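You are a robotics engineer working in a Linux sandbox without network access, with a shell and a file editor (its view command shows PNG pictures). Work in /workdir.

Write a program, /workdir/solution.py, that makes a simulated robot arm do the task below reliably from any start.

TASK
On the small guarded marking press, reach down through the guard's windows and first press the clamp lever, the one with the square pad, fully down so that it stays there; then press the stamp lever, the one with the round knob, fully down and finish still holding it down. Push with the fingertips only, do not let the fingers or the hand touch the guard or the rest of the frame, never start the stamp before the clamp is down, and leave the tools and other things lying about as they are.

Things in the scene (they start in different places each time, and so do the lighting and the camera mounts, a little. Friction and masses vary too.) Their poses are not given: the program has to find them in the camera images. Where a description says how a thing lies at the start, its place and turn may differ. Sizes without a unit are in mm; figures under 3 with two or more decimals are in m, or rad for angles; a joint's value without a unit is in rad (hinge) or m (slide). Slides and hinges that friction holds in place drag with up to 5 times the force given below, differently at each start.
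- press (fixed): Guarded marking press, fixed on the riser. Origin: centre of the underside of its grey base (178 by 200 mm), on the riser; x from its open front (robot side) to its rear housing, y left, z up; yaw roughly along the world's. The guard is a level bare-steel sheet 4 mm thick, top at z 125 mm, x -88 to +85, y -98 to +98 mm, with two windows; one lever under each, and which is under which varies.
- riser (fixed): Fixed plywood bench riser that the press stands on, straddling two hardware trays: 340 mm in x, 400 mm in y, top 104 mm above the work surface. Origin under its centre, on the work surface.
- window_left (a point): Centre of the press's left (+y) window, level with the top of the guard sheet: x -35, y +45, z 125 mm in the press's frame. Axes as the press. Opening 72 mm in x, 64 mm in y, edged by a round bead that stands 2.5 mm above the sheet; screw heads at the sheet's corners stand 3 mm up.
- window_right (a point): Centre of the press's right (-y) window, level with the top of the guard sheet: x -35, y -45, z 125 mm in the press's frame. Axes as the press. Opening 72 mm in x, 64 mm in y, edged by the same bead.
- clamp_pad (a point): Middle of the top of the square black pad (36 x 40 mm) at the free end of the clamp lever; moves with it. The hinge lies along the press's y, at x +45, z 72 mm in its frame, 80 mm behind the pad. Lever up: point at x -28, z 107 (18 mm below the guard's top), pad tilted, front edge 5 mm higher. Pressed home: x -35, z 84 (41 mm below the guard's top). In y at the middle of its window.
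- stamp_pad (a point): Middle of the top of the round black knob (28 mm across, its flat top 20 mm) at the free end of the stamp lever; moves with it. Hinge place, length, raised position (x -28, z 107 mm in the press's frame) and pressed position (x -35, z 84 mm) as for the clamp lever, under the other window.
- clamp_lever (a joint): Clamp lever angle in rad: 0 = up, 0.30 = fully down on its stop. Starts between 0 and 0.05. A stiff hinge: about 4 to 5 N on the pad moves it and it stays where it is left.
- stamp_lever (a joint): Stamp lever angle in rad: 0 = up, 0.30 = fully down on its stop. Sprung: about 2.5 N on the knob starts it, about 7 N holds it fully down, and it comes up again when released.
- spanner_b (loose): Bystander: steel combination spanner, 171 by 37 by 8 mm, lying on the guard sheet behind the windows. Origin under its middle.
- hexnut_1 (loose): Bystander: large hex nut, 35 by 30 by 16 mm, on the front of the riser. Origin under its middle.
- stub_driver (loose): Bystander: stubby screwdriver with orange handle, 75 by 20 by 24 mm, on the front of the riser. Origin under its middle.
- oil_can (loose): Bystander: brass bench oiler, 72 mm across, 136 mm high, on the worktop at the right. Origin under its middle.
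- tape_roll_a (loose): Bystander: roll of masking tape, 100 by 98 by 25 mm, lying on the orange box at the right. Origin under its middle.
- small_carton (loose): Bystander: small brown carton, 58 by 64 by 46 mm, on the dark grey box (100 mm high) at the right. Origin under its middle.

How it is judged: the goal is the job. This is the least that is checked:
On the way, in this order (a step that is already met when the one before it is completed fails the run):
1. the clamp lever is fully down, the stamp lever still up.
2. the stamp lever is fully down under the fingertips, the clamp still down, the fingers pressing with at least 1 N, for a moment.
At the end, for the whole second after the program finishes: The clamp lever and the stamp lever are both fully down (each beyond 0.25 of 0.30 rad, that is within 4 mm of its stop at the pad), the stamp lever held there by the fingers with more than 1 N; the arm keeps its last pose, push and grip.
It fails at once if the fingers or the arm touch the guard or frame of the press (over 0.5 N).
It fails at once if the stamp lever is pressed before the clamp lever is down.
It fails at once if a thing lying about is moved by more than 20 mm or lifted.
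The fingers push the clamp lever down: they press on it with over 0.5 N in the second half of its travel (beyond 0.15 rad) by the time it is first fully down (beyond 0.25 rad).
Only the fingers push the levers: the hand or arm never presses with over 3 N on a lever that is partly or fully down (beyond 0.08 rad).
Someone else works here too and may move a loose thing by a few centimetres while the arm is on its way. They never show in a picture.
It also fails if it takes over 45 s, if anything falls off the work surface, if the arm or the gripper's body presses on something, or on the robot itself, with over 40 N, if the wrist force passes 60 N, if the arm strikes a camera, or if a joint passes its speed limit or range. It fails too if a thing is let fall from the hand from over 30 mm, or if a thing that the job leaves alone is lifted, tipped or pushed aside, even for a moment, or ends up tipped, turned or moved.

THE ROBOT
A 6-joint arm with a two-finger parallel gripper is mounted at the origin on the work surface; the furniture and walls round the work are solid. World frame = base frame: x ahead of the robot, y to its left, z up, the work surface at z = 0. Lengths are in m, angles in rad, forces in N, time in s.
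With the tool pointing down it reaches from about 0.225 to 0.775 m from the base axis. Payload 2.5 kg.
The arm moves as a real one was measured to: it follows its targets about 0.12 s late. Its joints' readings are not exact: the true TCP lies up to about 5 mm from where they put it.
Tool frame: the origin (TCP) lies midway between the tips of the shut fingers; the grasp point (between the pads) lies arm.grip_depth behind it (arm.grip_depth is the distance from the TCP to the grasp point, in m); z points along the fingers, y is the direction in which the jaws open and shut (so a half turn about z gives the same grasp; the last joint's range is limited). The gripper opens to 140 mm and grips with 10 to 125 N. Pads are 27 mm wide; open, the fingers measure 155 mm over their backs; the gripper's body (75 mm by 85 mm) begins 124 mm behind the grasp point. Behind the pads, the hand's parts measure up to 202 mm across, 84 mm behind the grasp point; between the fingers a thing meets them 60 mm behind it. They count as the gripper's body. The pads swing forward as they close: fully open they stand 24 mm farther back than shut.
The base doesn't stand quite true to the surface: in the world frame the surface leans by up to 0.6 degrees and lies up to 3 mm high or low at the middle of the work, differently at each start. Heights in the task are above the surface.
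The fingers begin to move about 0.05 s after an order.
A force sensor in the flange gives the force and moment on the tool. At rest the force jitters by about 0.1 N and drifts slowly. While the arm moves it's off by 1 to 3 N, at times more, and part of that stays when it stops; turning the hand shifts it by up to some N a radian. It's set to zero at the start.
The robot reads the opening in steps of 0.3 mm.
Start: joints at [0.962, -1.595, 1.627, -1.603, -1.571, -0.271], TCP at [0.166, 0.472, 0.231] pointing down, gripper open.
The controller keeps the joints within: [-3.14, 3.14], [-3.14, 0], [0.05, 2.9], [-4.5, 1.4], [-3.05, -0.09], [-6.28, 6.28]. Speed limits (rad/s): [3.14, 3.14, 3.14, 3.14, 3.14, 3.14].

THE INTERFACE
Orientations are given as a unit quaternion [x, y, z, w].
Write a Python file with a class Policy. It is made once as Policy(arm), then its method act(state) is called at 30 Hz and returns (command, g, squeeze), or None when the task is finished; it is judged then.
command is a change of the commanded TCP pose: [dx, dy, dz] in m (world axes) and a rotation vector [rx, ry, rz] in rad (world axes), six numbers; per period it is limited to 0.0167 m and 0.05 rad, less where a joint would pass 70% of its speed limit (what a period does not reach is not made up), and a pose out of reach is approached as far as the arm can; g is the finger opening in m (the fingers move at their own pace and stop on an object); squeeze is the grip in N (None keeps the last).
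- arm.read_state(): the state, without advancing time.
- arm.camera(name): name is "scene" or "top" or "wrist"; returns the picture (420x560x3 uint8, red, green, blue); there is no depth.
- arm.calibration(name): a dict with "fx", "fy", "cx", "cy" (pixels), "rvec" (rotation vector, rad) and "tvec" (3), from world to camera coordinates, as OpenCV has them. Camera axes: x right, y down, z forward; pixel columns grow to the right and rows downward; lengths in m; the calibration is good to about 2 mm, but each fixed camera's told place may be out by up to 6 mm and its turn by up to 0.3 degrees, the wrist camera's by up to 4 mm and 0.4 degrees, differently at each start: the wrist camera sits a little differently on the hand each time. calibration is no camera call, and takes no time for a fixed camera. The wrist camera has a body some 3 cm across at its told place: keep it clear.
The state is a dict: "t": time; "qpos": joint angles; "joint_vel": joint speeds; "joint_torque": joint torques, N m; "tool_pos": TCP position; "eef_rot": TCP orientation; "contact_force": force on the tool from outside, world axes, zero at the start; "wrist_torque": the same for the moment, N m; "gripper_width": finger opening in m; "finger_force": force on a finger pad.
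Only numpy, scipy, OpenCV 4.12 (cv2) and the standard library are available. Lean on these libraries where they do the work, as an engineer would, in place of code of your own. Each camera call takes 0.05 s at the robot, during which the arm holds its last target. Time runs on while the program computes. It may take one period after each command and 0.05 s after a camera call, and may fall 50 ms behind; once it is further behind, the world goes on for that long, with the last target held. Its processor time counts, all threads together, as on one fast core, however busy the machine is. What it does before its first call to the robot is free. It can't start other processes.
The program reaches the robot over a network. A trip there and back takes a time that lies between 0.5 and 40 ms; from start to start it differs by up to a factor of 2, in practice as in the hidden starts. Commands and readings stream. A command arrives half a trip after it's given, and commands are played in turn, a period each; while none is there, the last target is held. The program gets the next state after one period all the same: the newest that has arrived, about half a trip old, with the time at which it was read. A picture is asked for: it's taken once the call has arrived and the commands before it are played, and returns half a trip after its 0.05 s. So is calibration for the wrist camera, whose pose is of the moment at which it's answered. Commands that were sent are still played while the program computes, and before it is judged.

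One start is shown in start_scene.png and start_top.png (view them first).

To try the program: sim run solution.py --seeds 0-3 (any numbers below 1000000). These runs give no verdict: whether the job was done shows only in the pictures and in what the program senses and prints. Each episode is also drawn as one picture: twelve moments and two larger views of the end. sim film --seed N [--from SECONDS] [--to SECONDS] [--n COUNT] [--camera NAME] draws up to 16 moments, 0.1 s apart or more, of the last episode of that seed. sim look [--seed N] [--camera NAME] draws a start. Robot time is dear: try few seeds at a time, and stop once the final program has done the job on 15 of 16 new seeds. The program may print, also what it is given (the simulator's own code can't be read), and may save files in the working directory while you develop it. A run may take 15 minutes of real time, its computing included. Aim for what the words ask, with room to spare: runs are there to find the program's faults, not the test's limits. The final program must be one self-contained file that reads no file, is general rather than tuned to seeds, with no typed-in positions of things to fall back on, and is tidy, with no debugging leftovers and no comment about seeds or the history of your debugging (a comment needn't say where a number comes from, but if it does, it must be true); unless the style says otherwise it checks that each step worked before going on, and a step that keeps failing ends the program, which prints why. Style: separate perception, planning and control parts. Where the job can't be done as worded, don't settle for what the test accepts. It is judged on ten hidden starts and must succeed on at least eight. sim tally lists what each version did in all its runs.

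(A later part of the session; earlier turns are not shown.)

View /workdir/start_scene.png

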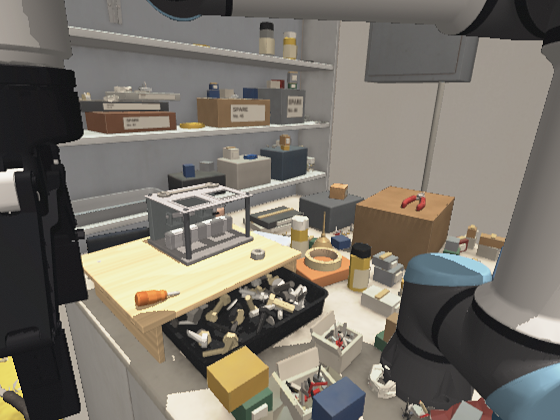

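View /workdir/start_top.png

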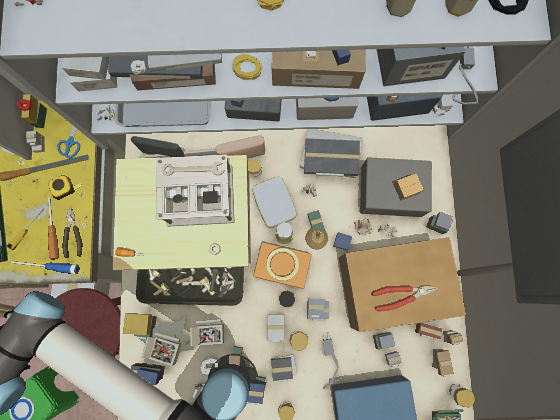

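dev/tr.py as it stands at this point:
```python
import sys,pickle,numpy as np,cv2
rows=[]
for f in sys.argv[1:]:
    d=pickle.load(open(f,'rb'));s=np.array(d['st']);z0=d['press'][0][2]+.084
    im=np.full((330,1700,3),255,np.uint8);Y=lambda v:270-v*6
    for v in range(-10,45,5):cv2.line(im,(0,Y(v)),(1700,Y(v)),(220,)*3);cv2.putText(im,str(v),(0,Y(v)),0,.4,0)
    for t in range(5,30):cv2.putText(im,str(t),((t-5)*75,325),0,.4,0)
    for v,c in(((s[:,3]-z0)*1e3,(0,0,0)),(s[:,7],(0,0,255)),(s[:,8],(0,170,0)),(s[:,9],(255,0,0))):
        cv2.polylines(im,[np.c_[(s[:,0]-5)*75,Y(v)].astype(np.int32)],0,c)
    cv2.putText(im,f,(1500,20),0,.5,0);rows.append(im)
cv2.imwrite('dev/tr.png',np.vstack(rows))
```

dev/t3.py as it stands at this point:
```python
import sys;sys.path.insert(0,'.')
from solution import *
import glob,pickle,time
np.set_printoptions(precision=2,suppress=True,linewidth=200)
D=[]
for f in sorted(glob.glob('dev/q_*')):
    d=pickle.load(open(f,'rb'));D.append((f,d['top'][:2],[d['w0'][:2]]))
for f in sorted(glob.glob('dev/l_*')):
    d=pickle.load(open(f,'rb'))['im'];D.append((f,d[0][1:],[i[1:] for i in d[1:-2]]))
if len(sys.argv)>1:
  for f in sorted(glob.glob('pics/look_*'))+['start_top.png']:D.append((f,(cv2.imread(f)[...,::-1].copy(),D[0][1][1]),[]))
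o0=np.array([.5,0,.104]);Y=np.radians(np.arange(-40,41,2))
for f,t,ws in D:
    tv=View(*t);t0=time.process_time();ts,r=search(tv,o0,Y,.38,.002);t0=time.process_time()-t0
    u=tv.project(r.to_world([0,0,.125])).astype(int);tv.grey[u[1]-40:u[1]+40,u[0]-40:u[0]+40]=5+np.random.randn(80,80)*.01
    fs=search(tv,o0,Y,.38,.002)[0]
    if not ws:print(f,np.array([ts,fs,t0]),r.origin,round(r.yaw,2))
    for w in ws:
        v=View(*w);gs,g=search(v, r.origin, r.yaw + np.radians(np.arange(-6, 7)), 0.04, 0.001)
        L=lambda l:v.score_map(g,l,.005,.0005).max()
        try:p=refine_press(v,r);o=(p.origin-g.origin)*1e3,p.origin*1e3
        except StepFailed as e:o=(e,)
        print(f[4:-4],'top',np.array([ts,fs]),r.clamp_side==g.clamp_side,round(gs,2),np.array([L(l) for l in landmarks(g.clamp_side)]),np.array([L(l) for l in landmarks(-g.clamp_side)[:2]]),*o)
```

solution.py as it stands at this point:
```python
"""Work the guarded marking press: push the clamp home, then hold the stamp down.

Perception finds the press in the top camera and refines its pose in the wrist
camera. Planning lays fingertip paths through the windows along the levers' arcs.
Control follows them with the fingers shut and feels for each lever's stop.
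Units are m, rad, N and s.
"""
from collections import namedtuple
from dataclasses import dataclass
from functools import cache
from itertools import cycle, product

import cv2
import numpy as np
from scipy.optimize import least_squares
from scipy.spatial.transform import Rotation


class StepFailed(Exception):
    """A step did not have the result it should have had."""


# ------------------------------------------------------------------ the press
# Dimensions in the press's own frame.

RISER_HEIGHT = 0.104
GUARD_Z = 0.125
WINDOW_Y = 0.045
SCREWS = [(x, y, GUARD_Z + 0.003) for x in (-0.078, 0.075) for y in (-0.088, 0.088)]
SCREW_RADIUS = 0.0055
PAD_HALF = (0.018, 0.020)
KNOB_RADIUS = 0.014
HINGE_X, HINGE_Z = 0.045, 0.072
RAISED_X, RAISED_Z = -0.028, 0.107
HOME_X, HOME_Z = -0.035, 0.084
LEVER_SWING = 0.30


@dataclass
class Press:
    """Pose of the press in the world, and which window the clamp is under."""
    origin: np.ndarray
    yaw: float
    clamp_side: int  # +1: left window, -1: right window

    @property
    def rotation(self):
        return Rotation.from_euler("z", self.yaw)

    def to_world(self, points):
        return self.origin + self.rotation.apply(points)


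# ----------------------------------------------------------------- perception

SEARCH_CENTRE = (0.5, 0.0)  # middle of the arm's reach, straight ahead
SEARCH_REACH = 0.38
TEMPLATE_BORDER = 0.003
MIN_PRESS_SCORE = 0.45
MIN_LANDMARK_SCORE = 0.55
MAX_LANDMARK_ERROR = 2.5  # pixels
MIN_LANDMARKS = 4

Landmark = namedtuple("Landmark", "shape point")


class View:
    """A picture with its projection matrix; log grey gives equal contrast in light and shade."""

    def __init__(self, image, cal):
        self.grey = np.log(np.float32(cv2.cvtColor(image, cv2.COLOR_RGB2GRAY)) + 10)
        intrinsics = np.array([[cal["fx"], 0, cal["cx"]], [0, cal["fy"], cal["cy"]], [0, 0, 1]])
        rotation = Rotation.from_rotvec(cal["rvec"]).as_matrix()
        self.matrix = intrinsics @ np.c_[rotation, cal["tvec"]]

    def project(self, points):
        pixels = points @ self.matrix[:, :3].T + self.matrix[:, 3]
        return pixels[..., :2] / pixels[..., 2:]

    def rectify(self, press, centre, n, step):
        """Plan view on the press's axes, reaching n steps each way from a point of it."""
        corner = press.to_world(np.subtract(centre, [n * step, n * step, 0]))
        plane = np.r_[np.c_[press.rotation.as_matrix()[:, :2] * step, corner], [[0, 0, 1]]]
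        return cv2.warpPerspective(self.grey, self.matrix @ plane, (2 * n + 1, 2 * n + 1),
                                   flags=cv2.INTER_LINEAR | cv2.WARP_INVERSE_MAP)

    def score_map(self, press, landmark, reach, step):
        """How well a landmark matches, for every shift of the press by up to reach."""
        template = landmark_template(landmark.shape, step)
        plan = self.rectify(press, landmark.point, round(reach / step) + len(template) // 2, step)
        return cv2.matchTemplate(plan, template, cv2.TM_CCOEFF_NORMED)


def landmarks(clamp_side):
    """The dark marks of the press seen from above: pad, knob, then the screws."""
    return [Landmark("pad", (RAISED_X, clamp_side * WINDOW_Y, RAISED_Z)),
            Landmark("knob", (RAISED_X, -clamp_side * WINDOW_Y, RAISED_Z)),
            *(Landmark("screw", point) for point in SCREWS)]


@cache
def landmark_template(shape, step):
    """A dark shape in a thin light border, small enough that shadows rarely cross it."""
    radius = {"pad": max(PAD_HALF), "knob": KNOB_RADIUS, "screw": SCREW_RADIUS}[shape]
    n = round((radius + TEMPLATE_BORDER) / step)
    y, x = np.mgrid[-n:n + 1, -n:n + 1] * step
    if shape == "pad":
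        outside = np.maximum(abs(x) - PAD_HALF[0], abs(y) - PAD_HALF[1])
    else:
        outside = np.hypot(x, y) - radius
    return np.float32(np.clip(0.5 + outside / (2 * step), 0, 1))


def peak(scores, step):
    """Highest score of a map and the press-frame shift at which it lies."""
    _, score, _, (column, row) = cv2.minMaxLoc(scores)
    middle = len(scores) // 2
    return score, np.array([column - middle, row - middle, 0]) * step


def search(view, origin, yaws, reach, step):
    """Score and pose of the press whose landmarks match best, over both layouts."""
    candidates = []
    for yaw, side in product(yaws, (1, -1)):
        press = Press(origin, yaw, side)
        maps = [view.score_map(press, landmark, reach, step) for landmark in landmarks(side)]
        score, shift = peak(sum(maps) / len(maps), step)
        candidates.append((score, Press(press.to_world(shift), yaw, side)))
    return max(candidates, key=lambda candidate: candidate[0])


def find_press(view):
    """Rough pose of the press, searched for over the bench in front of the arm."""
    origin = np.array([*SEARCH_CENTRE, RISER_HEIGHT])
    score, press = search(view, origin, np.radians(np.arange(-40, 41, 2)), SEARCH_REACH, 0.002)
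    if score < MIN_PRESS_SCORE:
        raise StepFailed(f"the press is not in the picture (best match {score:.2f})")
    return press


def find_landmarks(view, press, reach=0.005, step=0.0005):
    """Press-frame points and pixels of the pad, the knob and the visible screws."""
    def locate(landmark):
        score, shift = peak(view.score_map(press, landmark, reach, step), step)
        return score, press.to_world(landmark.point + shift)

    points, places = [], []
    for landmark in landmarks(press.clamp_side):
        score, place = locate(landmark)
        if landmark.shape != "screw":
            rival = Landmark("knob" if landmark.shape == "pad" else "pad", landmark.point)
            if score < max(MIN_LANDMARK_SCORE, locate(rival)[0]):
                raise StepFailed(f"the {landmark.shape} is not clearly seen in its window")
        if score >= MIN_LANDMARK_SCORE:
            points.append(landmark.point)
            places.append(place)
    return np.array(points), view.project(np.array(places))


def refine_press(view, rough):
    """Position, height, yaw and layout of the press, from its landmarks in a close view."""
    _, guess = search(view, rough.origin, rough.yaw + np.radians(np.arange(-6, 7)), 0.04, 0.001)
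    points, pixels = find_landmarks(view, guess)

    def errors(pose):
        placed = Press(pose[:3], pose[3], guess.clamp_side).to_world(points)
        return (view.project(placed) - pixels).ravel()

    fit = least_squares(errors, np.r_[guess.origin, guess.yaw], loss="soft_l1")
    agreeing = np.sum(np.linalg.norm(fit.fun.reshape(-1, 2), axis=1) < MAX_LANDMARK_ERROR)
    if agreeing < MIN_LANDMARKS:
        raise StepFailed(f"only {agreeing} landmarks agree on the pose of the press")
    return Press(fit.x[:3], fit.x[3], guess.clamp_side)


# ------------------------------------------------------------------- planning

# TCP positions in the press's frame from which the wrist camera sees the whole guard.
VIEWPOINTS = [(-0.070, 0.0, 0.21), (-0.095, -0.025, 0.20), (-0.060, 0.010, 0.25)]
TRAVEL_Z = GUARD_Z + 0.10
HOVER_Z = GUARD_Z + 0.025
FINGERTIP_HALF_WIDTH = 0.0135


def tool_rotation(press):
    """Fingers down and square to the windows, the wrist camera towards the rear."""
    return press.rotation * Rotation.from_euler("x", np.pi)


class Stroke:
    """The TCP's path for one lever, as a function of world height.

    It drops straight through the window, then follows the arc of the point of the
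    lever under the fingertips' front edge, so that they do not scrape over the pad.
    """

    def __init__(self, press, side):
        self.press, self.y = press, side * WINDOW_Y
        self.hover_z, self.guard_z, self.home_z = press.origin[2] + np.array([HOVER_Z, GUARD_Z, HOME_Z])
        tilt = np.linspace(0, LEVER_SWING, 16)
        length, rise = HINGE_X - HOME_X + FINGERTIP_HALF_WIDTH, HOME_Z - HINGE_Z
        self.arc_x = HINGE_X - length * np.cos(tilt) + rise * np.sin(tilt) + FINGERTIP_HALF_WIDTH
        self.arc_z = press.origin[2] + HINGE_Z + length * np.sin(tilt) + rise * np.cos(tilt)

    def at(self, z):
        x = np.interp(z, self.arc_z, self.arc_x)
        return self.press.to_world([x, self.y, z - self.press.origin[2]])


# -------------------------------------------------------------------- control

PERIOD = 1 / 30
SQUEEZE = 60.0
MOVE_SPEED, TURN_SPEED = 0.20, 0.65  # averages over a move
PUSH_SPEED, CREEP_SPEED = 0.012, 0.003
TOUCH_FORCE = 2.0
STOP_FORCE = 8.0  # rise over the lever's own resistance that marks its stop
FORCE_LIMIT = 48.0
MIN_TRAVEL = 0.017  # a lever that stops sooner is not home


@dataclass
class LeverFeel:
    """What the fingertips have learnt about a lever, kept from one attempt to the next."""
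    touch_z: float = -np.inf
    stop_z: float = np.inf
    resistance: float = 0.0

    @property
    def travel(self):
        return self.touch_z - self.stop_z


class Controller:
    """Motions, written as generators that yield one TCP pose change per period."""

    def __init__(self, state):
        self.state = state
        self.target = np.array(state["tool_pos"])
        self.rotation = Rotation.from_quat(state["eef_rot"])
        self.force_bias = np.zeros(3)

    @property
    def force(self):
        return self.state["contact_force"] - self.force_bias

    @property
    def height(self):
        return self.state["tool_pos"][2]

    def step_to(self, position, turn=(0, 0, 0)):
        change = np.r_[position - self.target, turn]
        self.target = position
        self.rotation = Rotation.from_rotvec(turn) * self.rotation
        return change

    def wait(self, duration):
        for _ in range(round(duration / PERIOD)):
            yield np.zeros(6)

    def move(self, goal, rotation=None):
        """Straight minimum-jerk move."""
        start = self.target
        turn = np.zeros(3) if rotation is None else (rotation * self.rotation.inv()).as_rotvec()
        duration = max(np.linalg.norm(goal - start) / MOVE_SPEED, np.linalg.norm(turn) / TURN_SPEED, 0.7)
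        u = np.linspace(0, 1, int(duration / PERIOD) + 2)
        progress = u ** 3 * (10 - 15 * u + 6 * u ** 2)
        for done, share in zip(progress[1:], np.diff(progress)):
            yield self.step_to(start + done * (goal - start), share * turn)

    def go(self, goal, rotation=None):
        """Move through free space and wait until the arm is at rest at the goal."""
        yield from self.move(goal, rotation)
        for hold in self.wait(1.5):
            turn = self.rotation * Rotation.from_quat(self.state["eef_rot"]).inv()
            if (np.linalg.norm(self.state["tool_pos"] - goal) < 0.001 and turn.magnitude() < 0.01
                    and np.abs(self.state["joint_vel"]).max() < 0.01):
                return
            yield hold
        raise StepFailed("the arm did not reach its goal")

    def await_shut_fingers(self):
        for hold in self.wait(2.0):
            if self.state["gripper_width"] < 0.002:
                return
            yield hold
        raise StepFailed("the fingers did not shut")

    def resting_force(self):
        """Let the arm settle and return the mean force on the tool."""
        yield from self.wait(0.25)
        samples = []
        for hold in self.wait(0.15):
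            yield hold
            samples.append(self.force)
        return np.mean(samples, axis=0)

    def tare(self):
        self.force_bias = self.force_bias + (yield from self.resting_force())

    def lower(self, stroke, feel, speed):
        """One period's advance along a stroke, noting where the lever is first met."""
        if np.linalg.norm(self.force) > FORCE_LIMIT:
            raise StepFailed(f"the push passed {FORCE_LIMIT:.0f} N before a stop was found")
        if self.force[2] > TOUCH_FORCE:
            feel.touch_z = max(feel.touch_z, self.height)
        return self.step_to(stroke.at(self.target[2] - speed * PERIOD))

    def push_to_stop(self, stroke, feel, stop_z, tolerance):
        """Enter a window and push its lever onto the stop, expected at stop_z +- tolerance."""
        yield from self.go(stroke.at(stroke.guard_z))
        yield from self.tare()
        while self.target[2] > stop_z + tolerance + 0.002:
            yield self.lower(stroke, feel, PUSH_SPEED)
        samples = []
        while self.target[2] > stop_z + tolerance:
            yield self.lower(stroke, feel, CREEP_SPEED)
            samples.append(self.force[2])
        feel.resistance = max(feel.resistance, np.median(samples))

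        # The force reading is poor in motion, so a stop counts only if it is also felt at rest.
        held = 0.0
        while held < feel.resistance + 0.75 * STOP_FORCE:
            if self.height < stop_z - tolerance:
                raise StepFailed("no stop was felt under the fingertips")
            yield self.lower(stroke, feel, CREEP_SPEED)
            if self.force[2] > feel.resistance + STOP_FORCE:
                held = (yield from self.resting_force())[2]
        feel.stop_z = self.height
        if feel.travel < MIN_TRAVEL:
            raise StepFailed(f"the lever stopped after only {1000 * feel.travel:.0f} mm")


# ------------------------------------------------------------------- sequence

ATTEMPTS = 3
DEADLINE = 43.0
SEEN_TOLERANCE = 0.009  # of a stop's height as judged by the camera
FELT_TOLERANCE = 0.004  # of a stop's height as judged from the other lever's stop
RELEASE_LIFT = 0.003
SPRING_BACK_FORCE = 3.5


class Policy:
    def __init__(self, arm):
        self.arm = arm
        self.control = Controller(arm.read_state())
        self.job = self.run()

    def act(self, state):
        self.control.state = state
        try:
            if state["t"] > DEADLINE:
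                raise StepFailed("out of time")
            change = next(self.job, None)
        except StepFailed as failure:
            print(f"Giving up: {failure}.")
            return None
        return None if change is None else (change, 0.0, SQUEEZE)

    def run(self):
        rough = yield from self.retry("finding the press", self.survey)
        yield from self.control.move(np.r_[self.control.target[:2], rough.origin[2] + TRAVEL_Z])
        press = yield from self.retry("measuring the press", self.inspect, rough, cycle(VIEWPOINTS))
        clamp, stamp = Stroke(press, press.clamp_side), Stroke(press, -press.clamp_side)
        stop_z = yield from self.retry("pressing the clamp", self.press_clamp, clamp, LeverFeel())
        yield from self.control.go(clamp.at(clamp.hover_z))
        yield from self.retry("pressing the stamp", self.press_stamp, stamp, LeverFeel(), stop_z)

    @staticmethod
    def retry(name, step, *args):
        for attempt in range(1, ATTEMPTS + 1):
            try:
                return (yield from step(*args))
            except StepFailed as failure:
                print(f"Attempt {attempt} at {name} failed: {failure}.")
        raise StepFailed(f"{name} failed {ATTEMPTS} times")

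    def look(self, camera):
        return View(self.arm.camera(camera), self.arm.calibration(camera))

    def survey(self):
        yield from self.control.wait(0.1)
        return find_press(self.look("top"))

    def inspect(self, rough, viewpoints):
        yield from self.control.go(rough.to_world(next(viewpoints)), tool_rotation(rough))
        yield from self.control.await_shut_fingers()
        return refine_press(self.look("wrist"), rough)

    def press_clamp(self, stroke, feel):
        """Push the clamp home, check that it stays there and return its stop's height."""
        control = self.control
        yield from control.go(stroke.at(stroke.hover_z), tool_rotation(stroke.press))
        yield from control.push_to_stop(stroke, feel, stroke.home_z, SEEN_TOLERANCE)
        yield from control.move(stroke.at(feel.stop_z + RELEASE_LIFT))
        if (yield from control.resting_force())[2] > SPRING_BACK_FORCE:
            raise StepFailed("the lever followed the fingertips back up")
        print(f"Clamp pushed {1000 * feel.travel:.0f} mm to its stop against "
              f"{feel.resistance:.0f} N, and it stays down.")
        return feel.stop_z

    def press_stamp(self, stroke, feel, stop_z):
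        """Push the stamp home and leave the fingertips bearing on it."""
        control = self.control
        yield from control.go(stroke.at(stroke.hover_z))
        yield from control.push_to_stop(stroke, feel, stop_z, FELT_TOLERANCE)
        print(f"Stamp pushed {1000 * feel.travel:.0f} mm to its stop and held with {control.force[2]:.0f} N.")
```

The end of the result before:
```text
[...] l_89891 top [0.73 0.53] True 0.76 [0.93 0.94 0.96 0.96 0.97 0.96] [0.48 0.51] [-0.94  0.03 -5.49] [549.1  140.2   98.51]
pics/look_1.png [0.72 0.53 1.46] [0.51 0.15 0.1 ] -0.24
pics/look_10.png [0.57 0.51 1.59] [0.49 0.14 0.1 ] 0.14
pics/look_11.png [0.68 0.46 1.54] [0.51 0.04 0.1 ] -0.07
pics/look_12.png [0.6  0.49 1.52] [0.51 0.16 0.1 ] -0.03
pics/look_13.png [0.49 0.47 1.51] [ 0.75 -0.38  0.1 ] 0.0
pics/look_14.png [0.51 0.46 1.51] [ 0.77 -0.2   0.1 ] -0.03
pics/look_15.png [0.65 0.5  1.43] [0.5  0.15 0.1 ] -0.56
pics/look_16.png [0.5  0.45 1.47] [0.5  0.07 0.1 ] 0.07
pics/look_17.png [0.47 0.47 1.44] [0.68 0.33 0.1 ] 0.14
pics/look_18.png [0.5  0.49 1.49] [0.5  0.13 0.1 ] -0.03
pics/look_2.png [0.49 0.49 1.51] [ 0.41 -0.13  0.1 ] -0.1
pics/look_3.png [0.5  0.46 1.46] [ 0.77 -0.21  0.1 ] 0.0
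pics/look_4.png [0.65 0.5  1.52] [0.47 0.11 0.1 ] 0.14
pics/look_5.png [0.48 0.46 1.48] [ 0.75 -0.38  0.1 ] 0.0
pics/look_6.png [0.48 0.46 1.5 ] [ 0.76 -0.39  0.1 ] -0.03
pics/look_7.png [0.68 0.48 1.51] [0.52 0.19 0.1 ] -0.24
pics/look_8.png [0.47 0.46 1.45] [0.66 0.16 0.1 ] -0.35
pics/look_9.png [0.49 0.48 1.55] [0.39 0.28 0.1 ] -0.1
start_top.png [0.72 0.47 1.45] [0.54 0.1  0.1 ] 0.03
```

```bash
cd /workdir; cat > dev/t4.py <<'E'
exec(open('dev/t3.py').read().split("for f,t,ws in D")[0])
step=.002
n=42;y,x=np.mgrid[-n:n+1,-n:n+1]*step
G=np.ones(x.shape,np.float32);G[(abs(x+.035)<.036)&(abs(abs(y)-.045)<.032)]=.6;G[np.hypot(x+.028,abs(y)-.045)<.016]=0
for f,t,ws in D:
    v=View(*t);best={}
    for yaw,side in product(Y,(1,-1)):
        p=Press(o0,yaw,side);m=[v.score_map(p,l,.38,step) for l in landmarks(side)]
        g=cv2.matchTemplate(v.rectify(p,(0,0,.125),190+n,step),G,cv2.TM_CCOEFF_NORMED)
        for k in(1,3,5):
            a=sum(cv2.dilate(i,np.ones((k,k))) for i in m)/6
            for w in(0,.5,1):
                s,sh=peak((a+w*g)/(1+w),step);best.setdefault((k,w),[]).append((s,p.to_world(sh)))
    out=''
    for k,c in best.items():
        s,p=max(c,key=lambda c:c[0]);s2=max([a for a,b in c if np.linalg.norm(b-p)>.04]+[0]);out+=' %.2f/%+.2f%s'%(s,s-s2,' ' if np.hypot(p[0]-.51,p[1]-.13)<.11 else 'X')
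    print(f[-12:].ljust(12),out)
print(list(best))
E
python3 dev/t4.py 1
```

```text
/q_19875.pkl  0.72/+0.19  0.75/+0.30  0.76/+0.28  0.89/+0.32  0.86/+0.35  0.85/+0.35  0.89/+0.25  0.86/+0.32  0.85/+0.32 
v/q_7316.pkl  0.74/+0.21  0.70/+0.24  0.68/+0.21  0.86/+0.26  0.78/+0.27  0.75/+0.23  0.86/+0.21  0.79/+0.25  0.76/+0.22 
/q_91302.pkl  0.78/+0.29  0.77/+0.31  0.77/+0.30  0.91/+0.31  0.86/+0.36  0.83/+0.34  0.92/+0.29  0.86/+0.34  0.84/+0.33 
ev/l_167.pkl  0.88/+0.38  0.80/+0.35  0.76/+0.29  0.92/+0.32  0.83/+0.31  0.78/+0.25  0.93/+0.29  0.83/+0.31  0.78/+0.25 
/l_40580.pkl  0.84/+0.39  0.80/+0.36  0.78/+0.33  0.91/+0.34  0.84/+0.35  0.81/+0.33  0.92/+0.30  0.85/+0.32  0.82/+0.30 
/l_48965.pkl  0.76/+0.26  0.74/+0.30  0.74/+0.28  0.89/+0.28  0.83/+0.33  0.80/+0.31  0.91/+0.32  0.84/+0.33  0.81/+0.29 
/l_54855.pkl  0.81/+0.32  0.79/+0.33  0.79/+0.32  0.91/+0.33  0.86/+0.37  0.84/+0.33  0.91/+0.27  0.86/+0.33  0.84/+0.31 
/l_89891.pkl  0.73/+0.27  0.73/+0.30  0.73/+0.27  0.91/+0.32  0.85/+0.39  0.81/+0.34  0.92/+0.30  0.85/+0.35  0.82/+0.33 
s/look_1.png  0.72/+0.19  0.75/+0.30  0.76/+0.28  0.89/+0.32  0.86/+0.35  0.85/+0.35  0.89/+0.25  0.86/+0.32  0.85/+0.32 
/look_10.png  0.57/+0.06  0.62/+0.16  0.64/+0.16  0.84/+0.25  0.80/+0.28  0.77/+0.25  0.90/+0.26  0.83/+0.29  0.80/+0.27 
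/look_11.png  0.68/+0.25  0.73/+0.29  0.75/+0.29  0.88/+0.34  0.86/+0.38  0.85/+0.36  0.88/+0.28  0.86/+0.34  0.85/+0.35 
/look_12.png  0.60/+0.11  0.65/+0.20  0.68/+0.21  0.84/+0.30  0.81/+0.33  0.80/+0.30  0.90/+0.31  0.85/+0.34  0.83/+0.32 
/look_13.png  0.49/+0.02X 0.51/+0.07  0.54/+0.08  0.76/+0.19  0.73/+0.24  0.72/+0.23  0.88/+0.26  0.82/+0.29  0.79/+0.27 
/look_14.png  0.51/+0.00X 0.55/+0.07  0.61/+0.11  0.83/+0.23  0.81/+0.30  0.81/+0.30  0.91/+0.26  0.87/+0.35  0.85/+0.32 
/look_15.png  0.65/+0.11  0.69/+0.17  0.71/+0.21  0.87/+0.26  0.84/+0.31  0.83/+0.30  0.90/+0.25  0.86/+0.31  0.84/+0.29 
/look_16.png  0.50/+0.05  0.57/+0.13  0.61/+0.14  0.79/+0.24  0.76/+0.26  0.75/+0.23  0.90/+0.30  0.84/+0.30  0.81/+0.28 
/look_17.png  0.47/+0.00X 0.55/+0.12  0.61/+0.14  0.80/+0.23  0.79/+0.30  0.79/+0.29  0.91/+0.30  0.87/+0.33  0.84/+0.32 
/look_18.png  0.50/+0.02  0.61/+0.14  0.66/+0.22  0.83/+0.25  0.82/+0.33  0.82/+0.32  0.85/+0.23  0.84/+0.31  0.83/+0.31 
s/look_2.png  0.49/+0.01X 0.48/+0.01X 0.52/+0.04  0.72/+0.14  0.69/+0.15  0.67/+0.14  0.84/+0.22  0.77/+0.22  0.74/+0.19 
s/look_3.png  0.50/+0.05X 0.53/+0.06  0.58/+0.10  0.81/+0.24  0.79/+0.26  0.78/+0.25  0.88/+0.25  0.84/+0.29  0.81/+0.27 
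s/look_4.png  0.65/+0.15  0.68/+0.24  0.70/+0.24  0.88/+0.30  0.84/+0.35  0.82/+0.32  0.89/+0.29  0.85/+0.31  0.83/+0.30 
s/look_5.png  0.48/+0.01X 0.48/+0.03  0.51/+0.05  0.66/+0.10  0.66/+0.16  0.67/+0.16  0.89/+0.27  0.82/+0.29  0.78/+0.26 
s/look_6.png  0.48/+0.02X 0.54/+0.10  0.59/+0.13  0.78/+0.21  0.77/+0.28  0.77/+0.28  0.90/+0.29  0.85/+0.33  0.82/+0.32 
s/look_7.png  0.68/+0.20  0.71/+0.25  0.72/+0.25  0.91/+0.32  0.86/+0.36  0.84/+0.33  0.92/+0.26  0.87/+0.33  0.84/+0.30 
s/look_8.png  0.47/+0.01X 0.53/+0.05  0.58/+0.09  0.73/+0.18  0.73/+0.20  0.72/+0.21  0.88/+0.26  0.82/+0.25  0.80/+0.25 
s/look_9.png  0.49/+0.01X 0.48/+0.01X 0.53/+0.05  0.63/+0.08  0.67/+0.17  0.70/+0.21  0.86/+0.26  0.83/+0.28  0.81/+0.27 
tart_top.png  0.72/+0.21  0.72/+0.29  0.72/+0.28  0.91/+0.31  0.84/+0.35  0.81/+0.31  0.91/+0.29  0.85/+0.33  0.82/+0.30 
[(1, 0), (1, 0.5), (1, 1), (3, 0), (3, 0.5), (3, 1), (5, 0), (5, 0.5), (5, 1)]
```

```bash
cd /workdir; python3 - <<'E'
s=open('solution.py').read()
s=s.replace("score, shift = peak(sum(maps) / len(maps), step)","score, shift = peak(sum(cv2.dilate(scores, SLACK) for scores in maps) / len(maps), step)")
s=s.replace("MIN_PRESS_SCORE = 0.45\n","SLACK = np.ones((5, 5), np.uint8)  # in a search, each landmark may be two grid steps out\nMIN_PRESS_SCORE = 0.70\n")
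s=s.replace("reach=0.005","reach=0.007").replace("np.arange(-6, 7)","np.arange(-8, 9)").replace("MIN_LANDMARK_SCORE = 0.55","MIN_LANDMARK_SCORE = 0.60")
open('solution.py','w').write(s)
E
grep -n "SLACK" solution.py; python3 dev/t3.py; mkdir -p dev/old; mv dev/l_* dev/old; cat solution.py dev/tail.py > dev/log.py; sim run dev/log.py --seeds 100-104 | grep -v drawn; python3 dev/tr.py $(ls -tr dev/l_*)
```

View /workdir/dev/tr.png

```bash
cd /workdir; sed -n 1,215p solution.py
```

```text
59:SLACK = np.ones((5, 5), np.uint8)  # in a search, each landmark may be two grid steps out
128:        score, shift = peak(sum(cv2.dilate(scores, SLACK) for scores in maps) / len(maps), step)
q_19875 top [0.89 0.64] True 0.95 [0.86 0.92 0.96 0.96 0.98 0.98] [0.42 0.49] [-0.17  0.57 -1.09] [516.48 141.74 102.91]
q_7316 top [0.86 0.64] True 0.91 [0.89 0.87 0.79 0.96 0.97 0.96] [0.55 0.53] [-0.47  1.41 -0.15] [531.68 189.68 103.85]
q_91302 top [0.92 0.62] True 0.96 [0.94 0.92 0.97 0.96 0.98 0.97] [0.52 0.51] [ 0.09 -0.26  4.31] [505.21 127.86 108.31]
l_167 top [0.93 0.64] True 0.96 [0.9  0.93 0.97 0.97 0.97 0.97] [0.47 0.55] [ 0.24  0.69 -0.93] [538.44  90.42 103.07]
l_40580 top [0.92 0.6 ] True 0.91 [0.91 0.89 0.94 0.95 0.98 0.74] [0.54 0.57] [-0.02  1.34 -1.7 ] [496.81 112.72 102.3 ]
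l_40580 top [0.92 0.6 ] True 0.9 [0.95 0.88 0.63 0.95 0.98 0.98] [0.48 0.53] [ 0.19  0.69 -0.82] [495.95 112.86 103.18]
l_48965 top [0.91 0.64] True 0.94 [0.9  0.91 0.96 0.86 0.98 0.98] [0.52 0.53] [1.41 1.15 1.6 ] [561.84 217.36 105.6 ]
l_54855 top [0.91 0.64] True 0.94 [0.85 0.93 0.98 0.92 0.97 0.98] [0.56 0.49] [0.16 0.21 2.19] [527.5  147.75 106.19]
l_89891 top [0.92 0.64] True 0.97 [0.93 0.94 0.97 0.96 0.97 0.96] [0.48 0.5 ] [-0.06  0.52 -5.79] [549.06 140.15  98.21]
seed 100: ran (24.8 s, 1.55 s of it while the program computed)
  peaks (forces smoothed over 0.04 s; joint_speed as a share of its limit): {'wrist_N': 21.69, 'joint_speed': 0.31}
  printed:
    [0.5121 0.0519 0.1023] -0.026 1 1 [ 2.1  7.9 -1.7]
    Clamp pushed 25 mm to its stop against 10 N, and it stays down.
    Stamp pushed 26 mm to its stop and held with 16 N.
    log 12315
seed 101: ran (24.95 s, 1.57 s of it while the program computed)
  peaks (forces smoothed over 0.04 s; joint_speed as a share of its limit): {'wrist_N': 24.17, 'joint_speed': 0.28}
  printed:
    [0.5066 0.1692 0.101 ] 0.269 -1 -1 [ 1.2  0.9 -3. ]
    Clamp pushed 27 mm to its stop against 11 N, and it stays down.
    Stamp pushed 23 mm to its stop and held with 15 N.
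    log 15182
seed 102: ran (22.72 s, 1.51 s of it while the program computed)
  peaks (forces smoothed over 0.04 s; joint_speed as a share of its limit): {'wrist_N': 23.71, 'joint_speed': 0.28}
  printed:
    [0.4996 0.1454 0.0989] 0.061 -1 -1 [-1.2 -2.8 -5.1]
    Clamp pushed 25 mm to its stop against 12 N, and it stays down.
    Stamp pushed 26 mm to its stop and held with 16 N.
    log 93556
seed 103: ran (24.16 s, 1.57 s of it while the program computed)
  peaks (forces smoothed over 0.04 s; joint_speed as a share of its limit): {'wrist_N': 21.56, 'joint_speed': 0.28}
  printed:
    [0.489  0.1594 0.1003] 0.134 -1 -1 [  1.  -12.3  -3.7]
    Clamp pushed 24 mm to its stop against 10 N, and it stays down.
    Stamp pushed 26 mm to its stop and held with 17 N.
    log 40443
seed 104: ran (24.87 s, 1.52 s of it while the program computed)
  peaks (forces smoothed over 0.04 s; joint_speed as a share of its limit): {'wrist_N': 17.55, 'joint_speed': 0.29}
  printed:
    [0.517  0.1111 0.1046] 0.063 1 1 [8.7 0.3 0.6]
    Clamp pushed 24 mm to its stop against 4 N, and it stays down.
    Stamp pushed 26 mm to its stop and held with 17 N.
    log 98726
5 run
```

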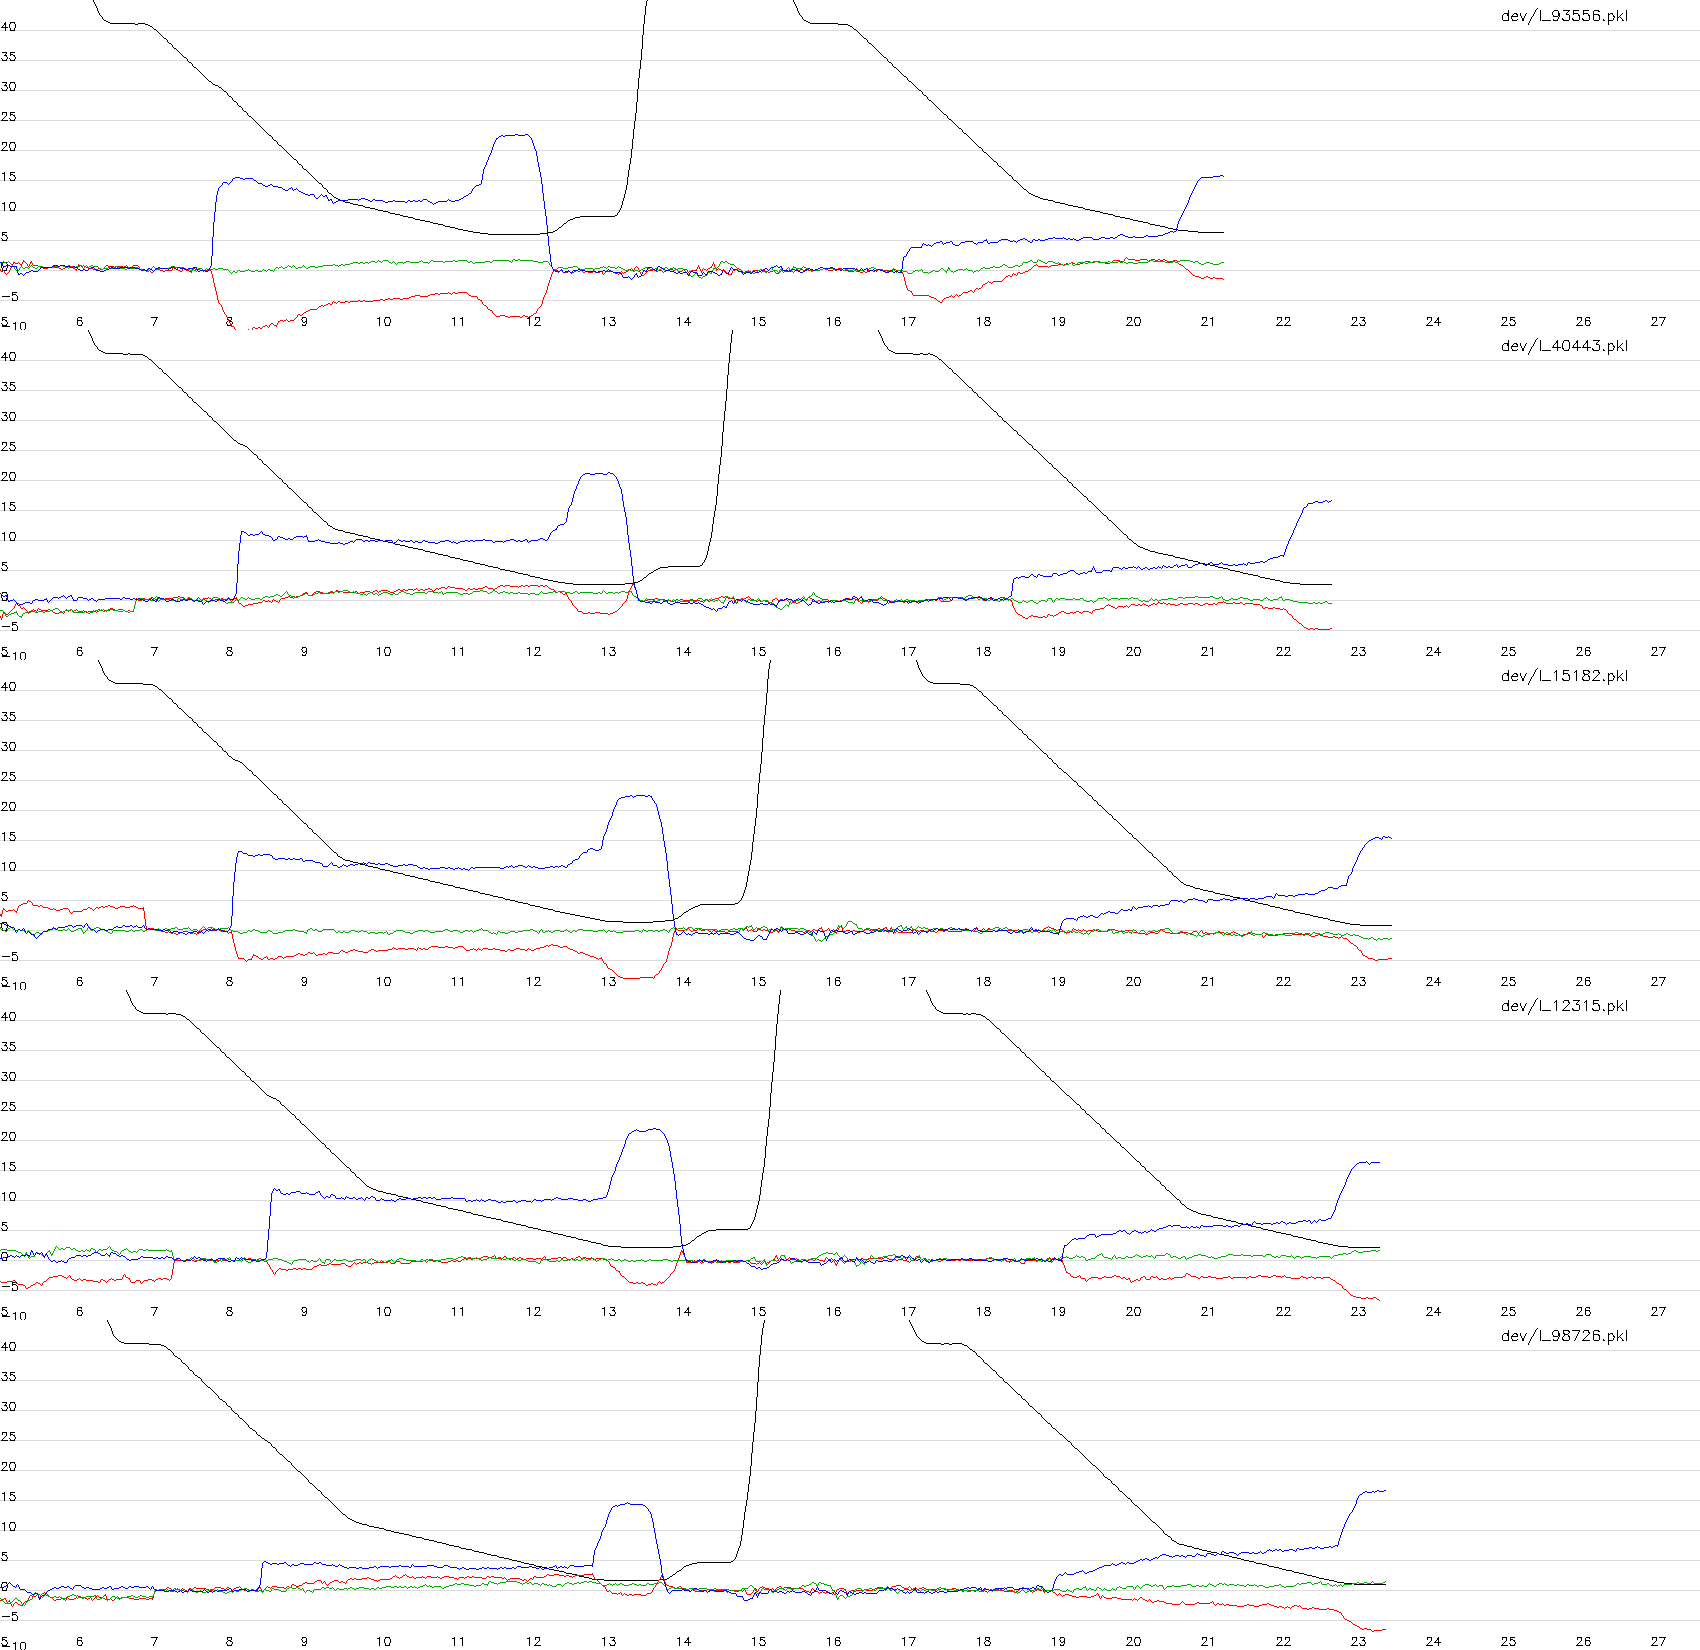

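```text
"""Work the guarded marking press: push the clamp home, then hold the stamp down.

Perception finds the press in the top camera and refines its pose in the wrist
camera. Planning lays fingertip paths through the windows along the levers' arcs.
Control follows them with the fingers shut and feels for each lever's stop.
Units are m, rad, N and s.
"""
from collections import namedtuple
from dataclasses import dataclass
from functools import cache
from itertools import cycle, product

import cv2
import numpy as np
from scipy.optimize import least_squares
from scipy.spatial.transform import Rotation


class StepFailed(Exception):
    """A step did not have the result it should have had."""


# ------------------------------------------------------------------ the press
# Dimensions in the press's own frame.

RISER_HEIGHT = 0.104
GUARD_Z = 0.125
WINDOW_Y = 0.045
SCREWS = [(x, y, GUARD_Z + 0.003) for x in (-0.078, 0.075) for y in (-0.088, 0.088)]
SCREW_RADIUS = 0.0055
PAD_HALF = (0.018, 0.020)
KNOB_RADIUS = 0.014
HINGE_X, HINGE_Z = 0.045, 0.072
RAISED_X, RAISED_Z = -0.028, 0.107
HOME_X, HOME_Z = -0.035, 0.084
LEVER_SWING = 0.30


@dataclass
class Press:
    """Pose of the press in the world, and which window the clamp is under."""
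    origin: np.ndarray
    yaw: float
    clamp_side: int  # +1: left window, -1: right window

    @property
    def rotation(self):
        return Rotation.from_euler("z", self.yaw)

    def to_world(self, points):
        return self.origin + self.rotation.apply(points)


# ----------------------------------------------------------------- perception

SEARCH_CENTRE = (0.5, 0.0)  # middle of the arm's reach, straight ahead
SEARCH_REACH = 0.38
TEMPLATE_BORDER = 0.003
SLACK = np.ones((5, 5), np.uint8)  # in a search, each landmark may be two grid steps out
MIN_PRESS_SCORE = 0.70
MIN_LANDMARK_SCORE = 0.60
MAX_LANDMARK_ERROR = 2.5  # pixels
MIN_LANDMARKS = 4

Landmark = namedtuple("Landmark", "shape point")


class View:
    """A picture with its projection matrix; log grey gives equal contrast in light and shade."""

    def __init__(self, image, cal):
        self.grey = np.log(np.float32(cv2.cvtColor(image, cv2.COLOR_RGB2GRAY)) + 10)
        intrinsics = np.array([[cal["fx"], 0, cal["cx"]], [0, cal["fy"], cal["cy"]], [0, 0, 1]])
        rotation = Rotation.from_rotvec(cal["rvec"]).as_matrix()
        self.matrix = intrinsics @ np.c_[rotation, cal["tvec"]]

    def project(self, points):
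        pixels = points @ self.matrix[:, :3].T + self.matrix[:, 3]
        return pixels[..., :2] / pixels[..., 2:]

    def rectify(self, press, centre, n, step):
        """Plan view on the press's axes, reaching n steps each way from a point of it."""
        corner = press.to_world(np.subtract(centre, [n * step, n * step, 0]))
        plane = np.r_[np.c_[press.rotation.as_matrix()[:, :2] * step, corner], [[0, 0, 1]]]
        return cv2.warpPerspective(self.grey, self.matrix @ plane, (2 * n + 1, 2 * n + 1),
                                   flags=cv2.INTER_LINEAR | cv2.WARP_INVERSE_MAP)

    def score_map(self, press, landmark, reach, step):
        """How well a landmark matches, for every shift of the press by up to reach."""
        template = landmark_template(landmark.shape, step)
        plan = self.rectify(press, landmark.point, round(reach / step) + len(template) // 2, step)
        return cv2.matchTemplate(plan, template, cv2.TM_CCOEFF_NORMED)


def landmarks(clamp_side):
    """The dark marks of the press seen from above: pad, knob, then the screws."""
    return [Landmark("pad", (RAISED_X, clamp_side * WINDOW_Y, RAISED_Z)),
            Landmark("knob", (RAISED_X, -clamp_side * WINDOW_Y, RAISED_Z)),
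            *(Landmark("screw", point) for point in SCREWS)]


@cache
def landmark_template(shape, step):
    """A dark shape in a thin light border, small enough that shadows rarely cross it."""
    radius = {"pad": max(PAD_HALF), "knob": KNOB_RADIUS, "screw": SCREW_RADIUS}[shape]
    n = round((radius + TEMPLATE_BORDER) / step)
    y, x = np.mgrid[-n:n + 1, -n:n + 1] * step
    if shape == "pad":
        outside = np.maximum(abs(x) - PAD_HALF[0], abs(y) - PAD_HALF[1])
    else:
        outside = np.hypot(x, y) - radius
    return np.float32(np.clip(0.5 + outside / (2 * step), 0, 1))


def peak(scores, step):
    """Highest score of a map and the press-frame shift at which it lies."""
    _, score, _, (column, row) = cv2.minMaxLoc(scores)
    middle = len(scores) // 2
    return score, np.array([column - middle, row - middle, 0]) * step


def search(view, origin, yaws, reach, step):
    """Score and pose of the press whose landmarks match best, over both layouts."""
    candidates = []
    for yaw, side in product(yaws, (1, -1)):
        press = Press(origin, yaw, side)
        maps = [view.score_map(press, landmark, reach, step) for landmark in landmarks(side)]
        score, shift = peak(sum(cv2.dilate(scores, SLACK) for scores in maps) / len(maps), step)
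        candidates.append((score, Press(press.to_world(shift), yaw, side)))
    return max(candidates, key=lambda candidate: candidate[0])


def find_press(view):
    """Rough pose of the press, searched for over the bench in front of the arm."""
    origin = np.array([*SEARCH_CENTRE, RISER_HEIGHT])
    score, press = search(view, origin, np.radians(np.arange(-40, 41, 2)), SEARCH_REACH, 0.002)
    if score < MIN_PRESS_SCORE:
        raise StepFailed(f"the press is not in the picture (best match {score:.2f})")
    return press


def find_landmarks(view, press, reach=0.007, step=0.0005):
    """Press-frame points and pixels of the pad, the knob and the visible screws."""
    def locate(landmark):
        score, shift = peak(view.score_map(press, landmark, reach, step), step)
        return score, press.to_world(landmark.point + shift)

    points, places = [], []
    for landmark in landmarks(press.clamp_side):
        score, place = locate(landmark)
        if landmark.shape != "screw":
            rival = Landmark("knob" if landmark.shape == "pad" else "pad", landmark.point)
            if score < max(MIN_LANDMARK_SCORE, locate(rival)[0]):
                raise StepFailed(f"the {landmark.shape} is not clearly seen in its window")
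        if score >= MIN_LANDMARK_SCORE:
            points.append(landmark.point)
            places.append(place)
    return np.array(points), view.project(np.array(places))


def refine_press(view, rough):
    """Position, height, yaw and layout of the press, from its landmarks in a close view."""
    _, guess = search(view, rough.origin, rough.yaw + np.radians(np.arange(-8, 9)), 0.04, 0.001)
    points, pixels = find_landmarks(view, guess)

    def errors(pose):
        placed = Press(pose[:3], pose[3], guess.clamp_side).to_world(points)
        return (view.project(placed) - pixels).ravel()

    fit = least_squares(errors, np.r_[guess.origin, guess.yaw], loss="soft_l1")
    agreeing = np.sum(np.linalg.norm(fit.fun.reshape(-1, 2), axis=1) < MAX_LANDMARK_ERROR)
    if agreeing < MIN_LANDMARKS:
        raise StepFailed(f"only {agreeing} landmarks agree on the pose of the press")
    return Press(fit.x[:3], fit.x[3], guess.clamp_side)


# ------------------------------------------------------------------- planning

# TCP positions in the press's frame from which the wrist camera sees the whole guard.
VIEWPOINTS = [(-0.070, 0.0, 0.21), (-0.095, -0.025, 0.20), (-0.060, 0.010, 0.25)]
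TRAVEL_Z = GUARD_Z + 0.10
HOVER_Z = GUARD_Z + 0.025
FINGERTIP_HALF_WIDTH = 0.0135


def tool_rotation(press):
    """Fingers down and square to the windows, the wrist camera towards the rear."""
    return press.rotation * Rotation.from_euler("x", np.pi)


class Stroke:
    """The TCP's path for one lever, as a function of world height.

    It drops straight through the window, then follows the arc of the point of the
    lever under the fingertips' front edge, so that they do not scrape over the pad.
    """

    def __init__(self, press, side):
        self.press, self.y = press, side * WINDOW_Y
        self.hover_z, self.guard_z, self.home_z = press.origin[2] + np.array([HOVER_Z, GUARD_Z, HOME_Z])
        tilt = np.linspace(0, LEVER_SWING, 16)
        length, rise = HINGE_X - HOME_X + FINGERTIP_HALF_WIDTH, HOME_Z - HINGE_Z
        self.arc_x = HINGE_X - length * np.cos(tilt) + rise * np.sin(tilt) + FINGERTIP_HALF_WIDTH
        self.arc_z = press.origin[2] + HINGE_Z + length * np.sin(tilt) + rise * np.cos(tilt)

    def at(self, z):
        x = np.interp(z, self.arc_z, self.arc_x)
        return self.press.to_world([x, self.y, z - self.press.origin[2]])


# -------------------------------------------------------------------- control

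PERIOD = 1 / 30
SQUEEZE = 60.0
MOVE_SPEED, TURN_SPEED = 0.20, 0.65  # averages over a move
```

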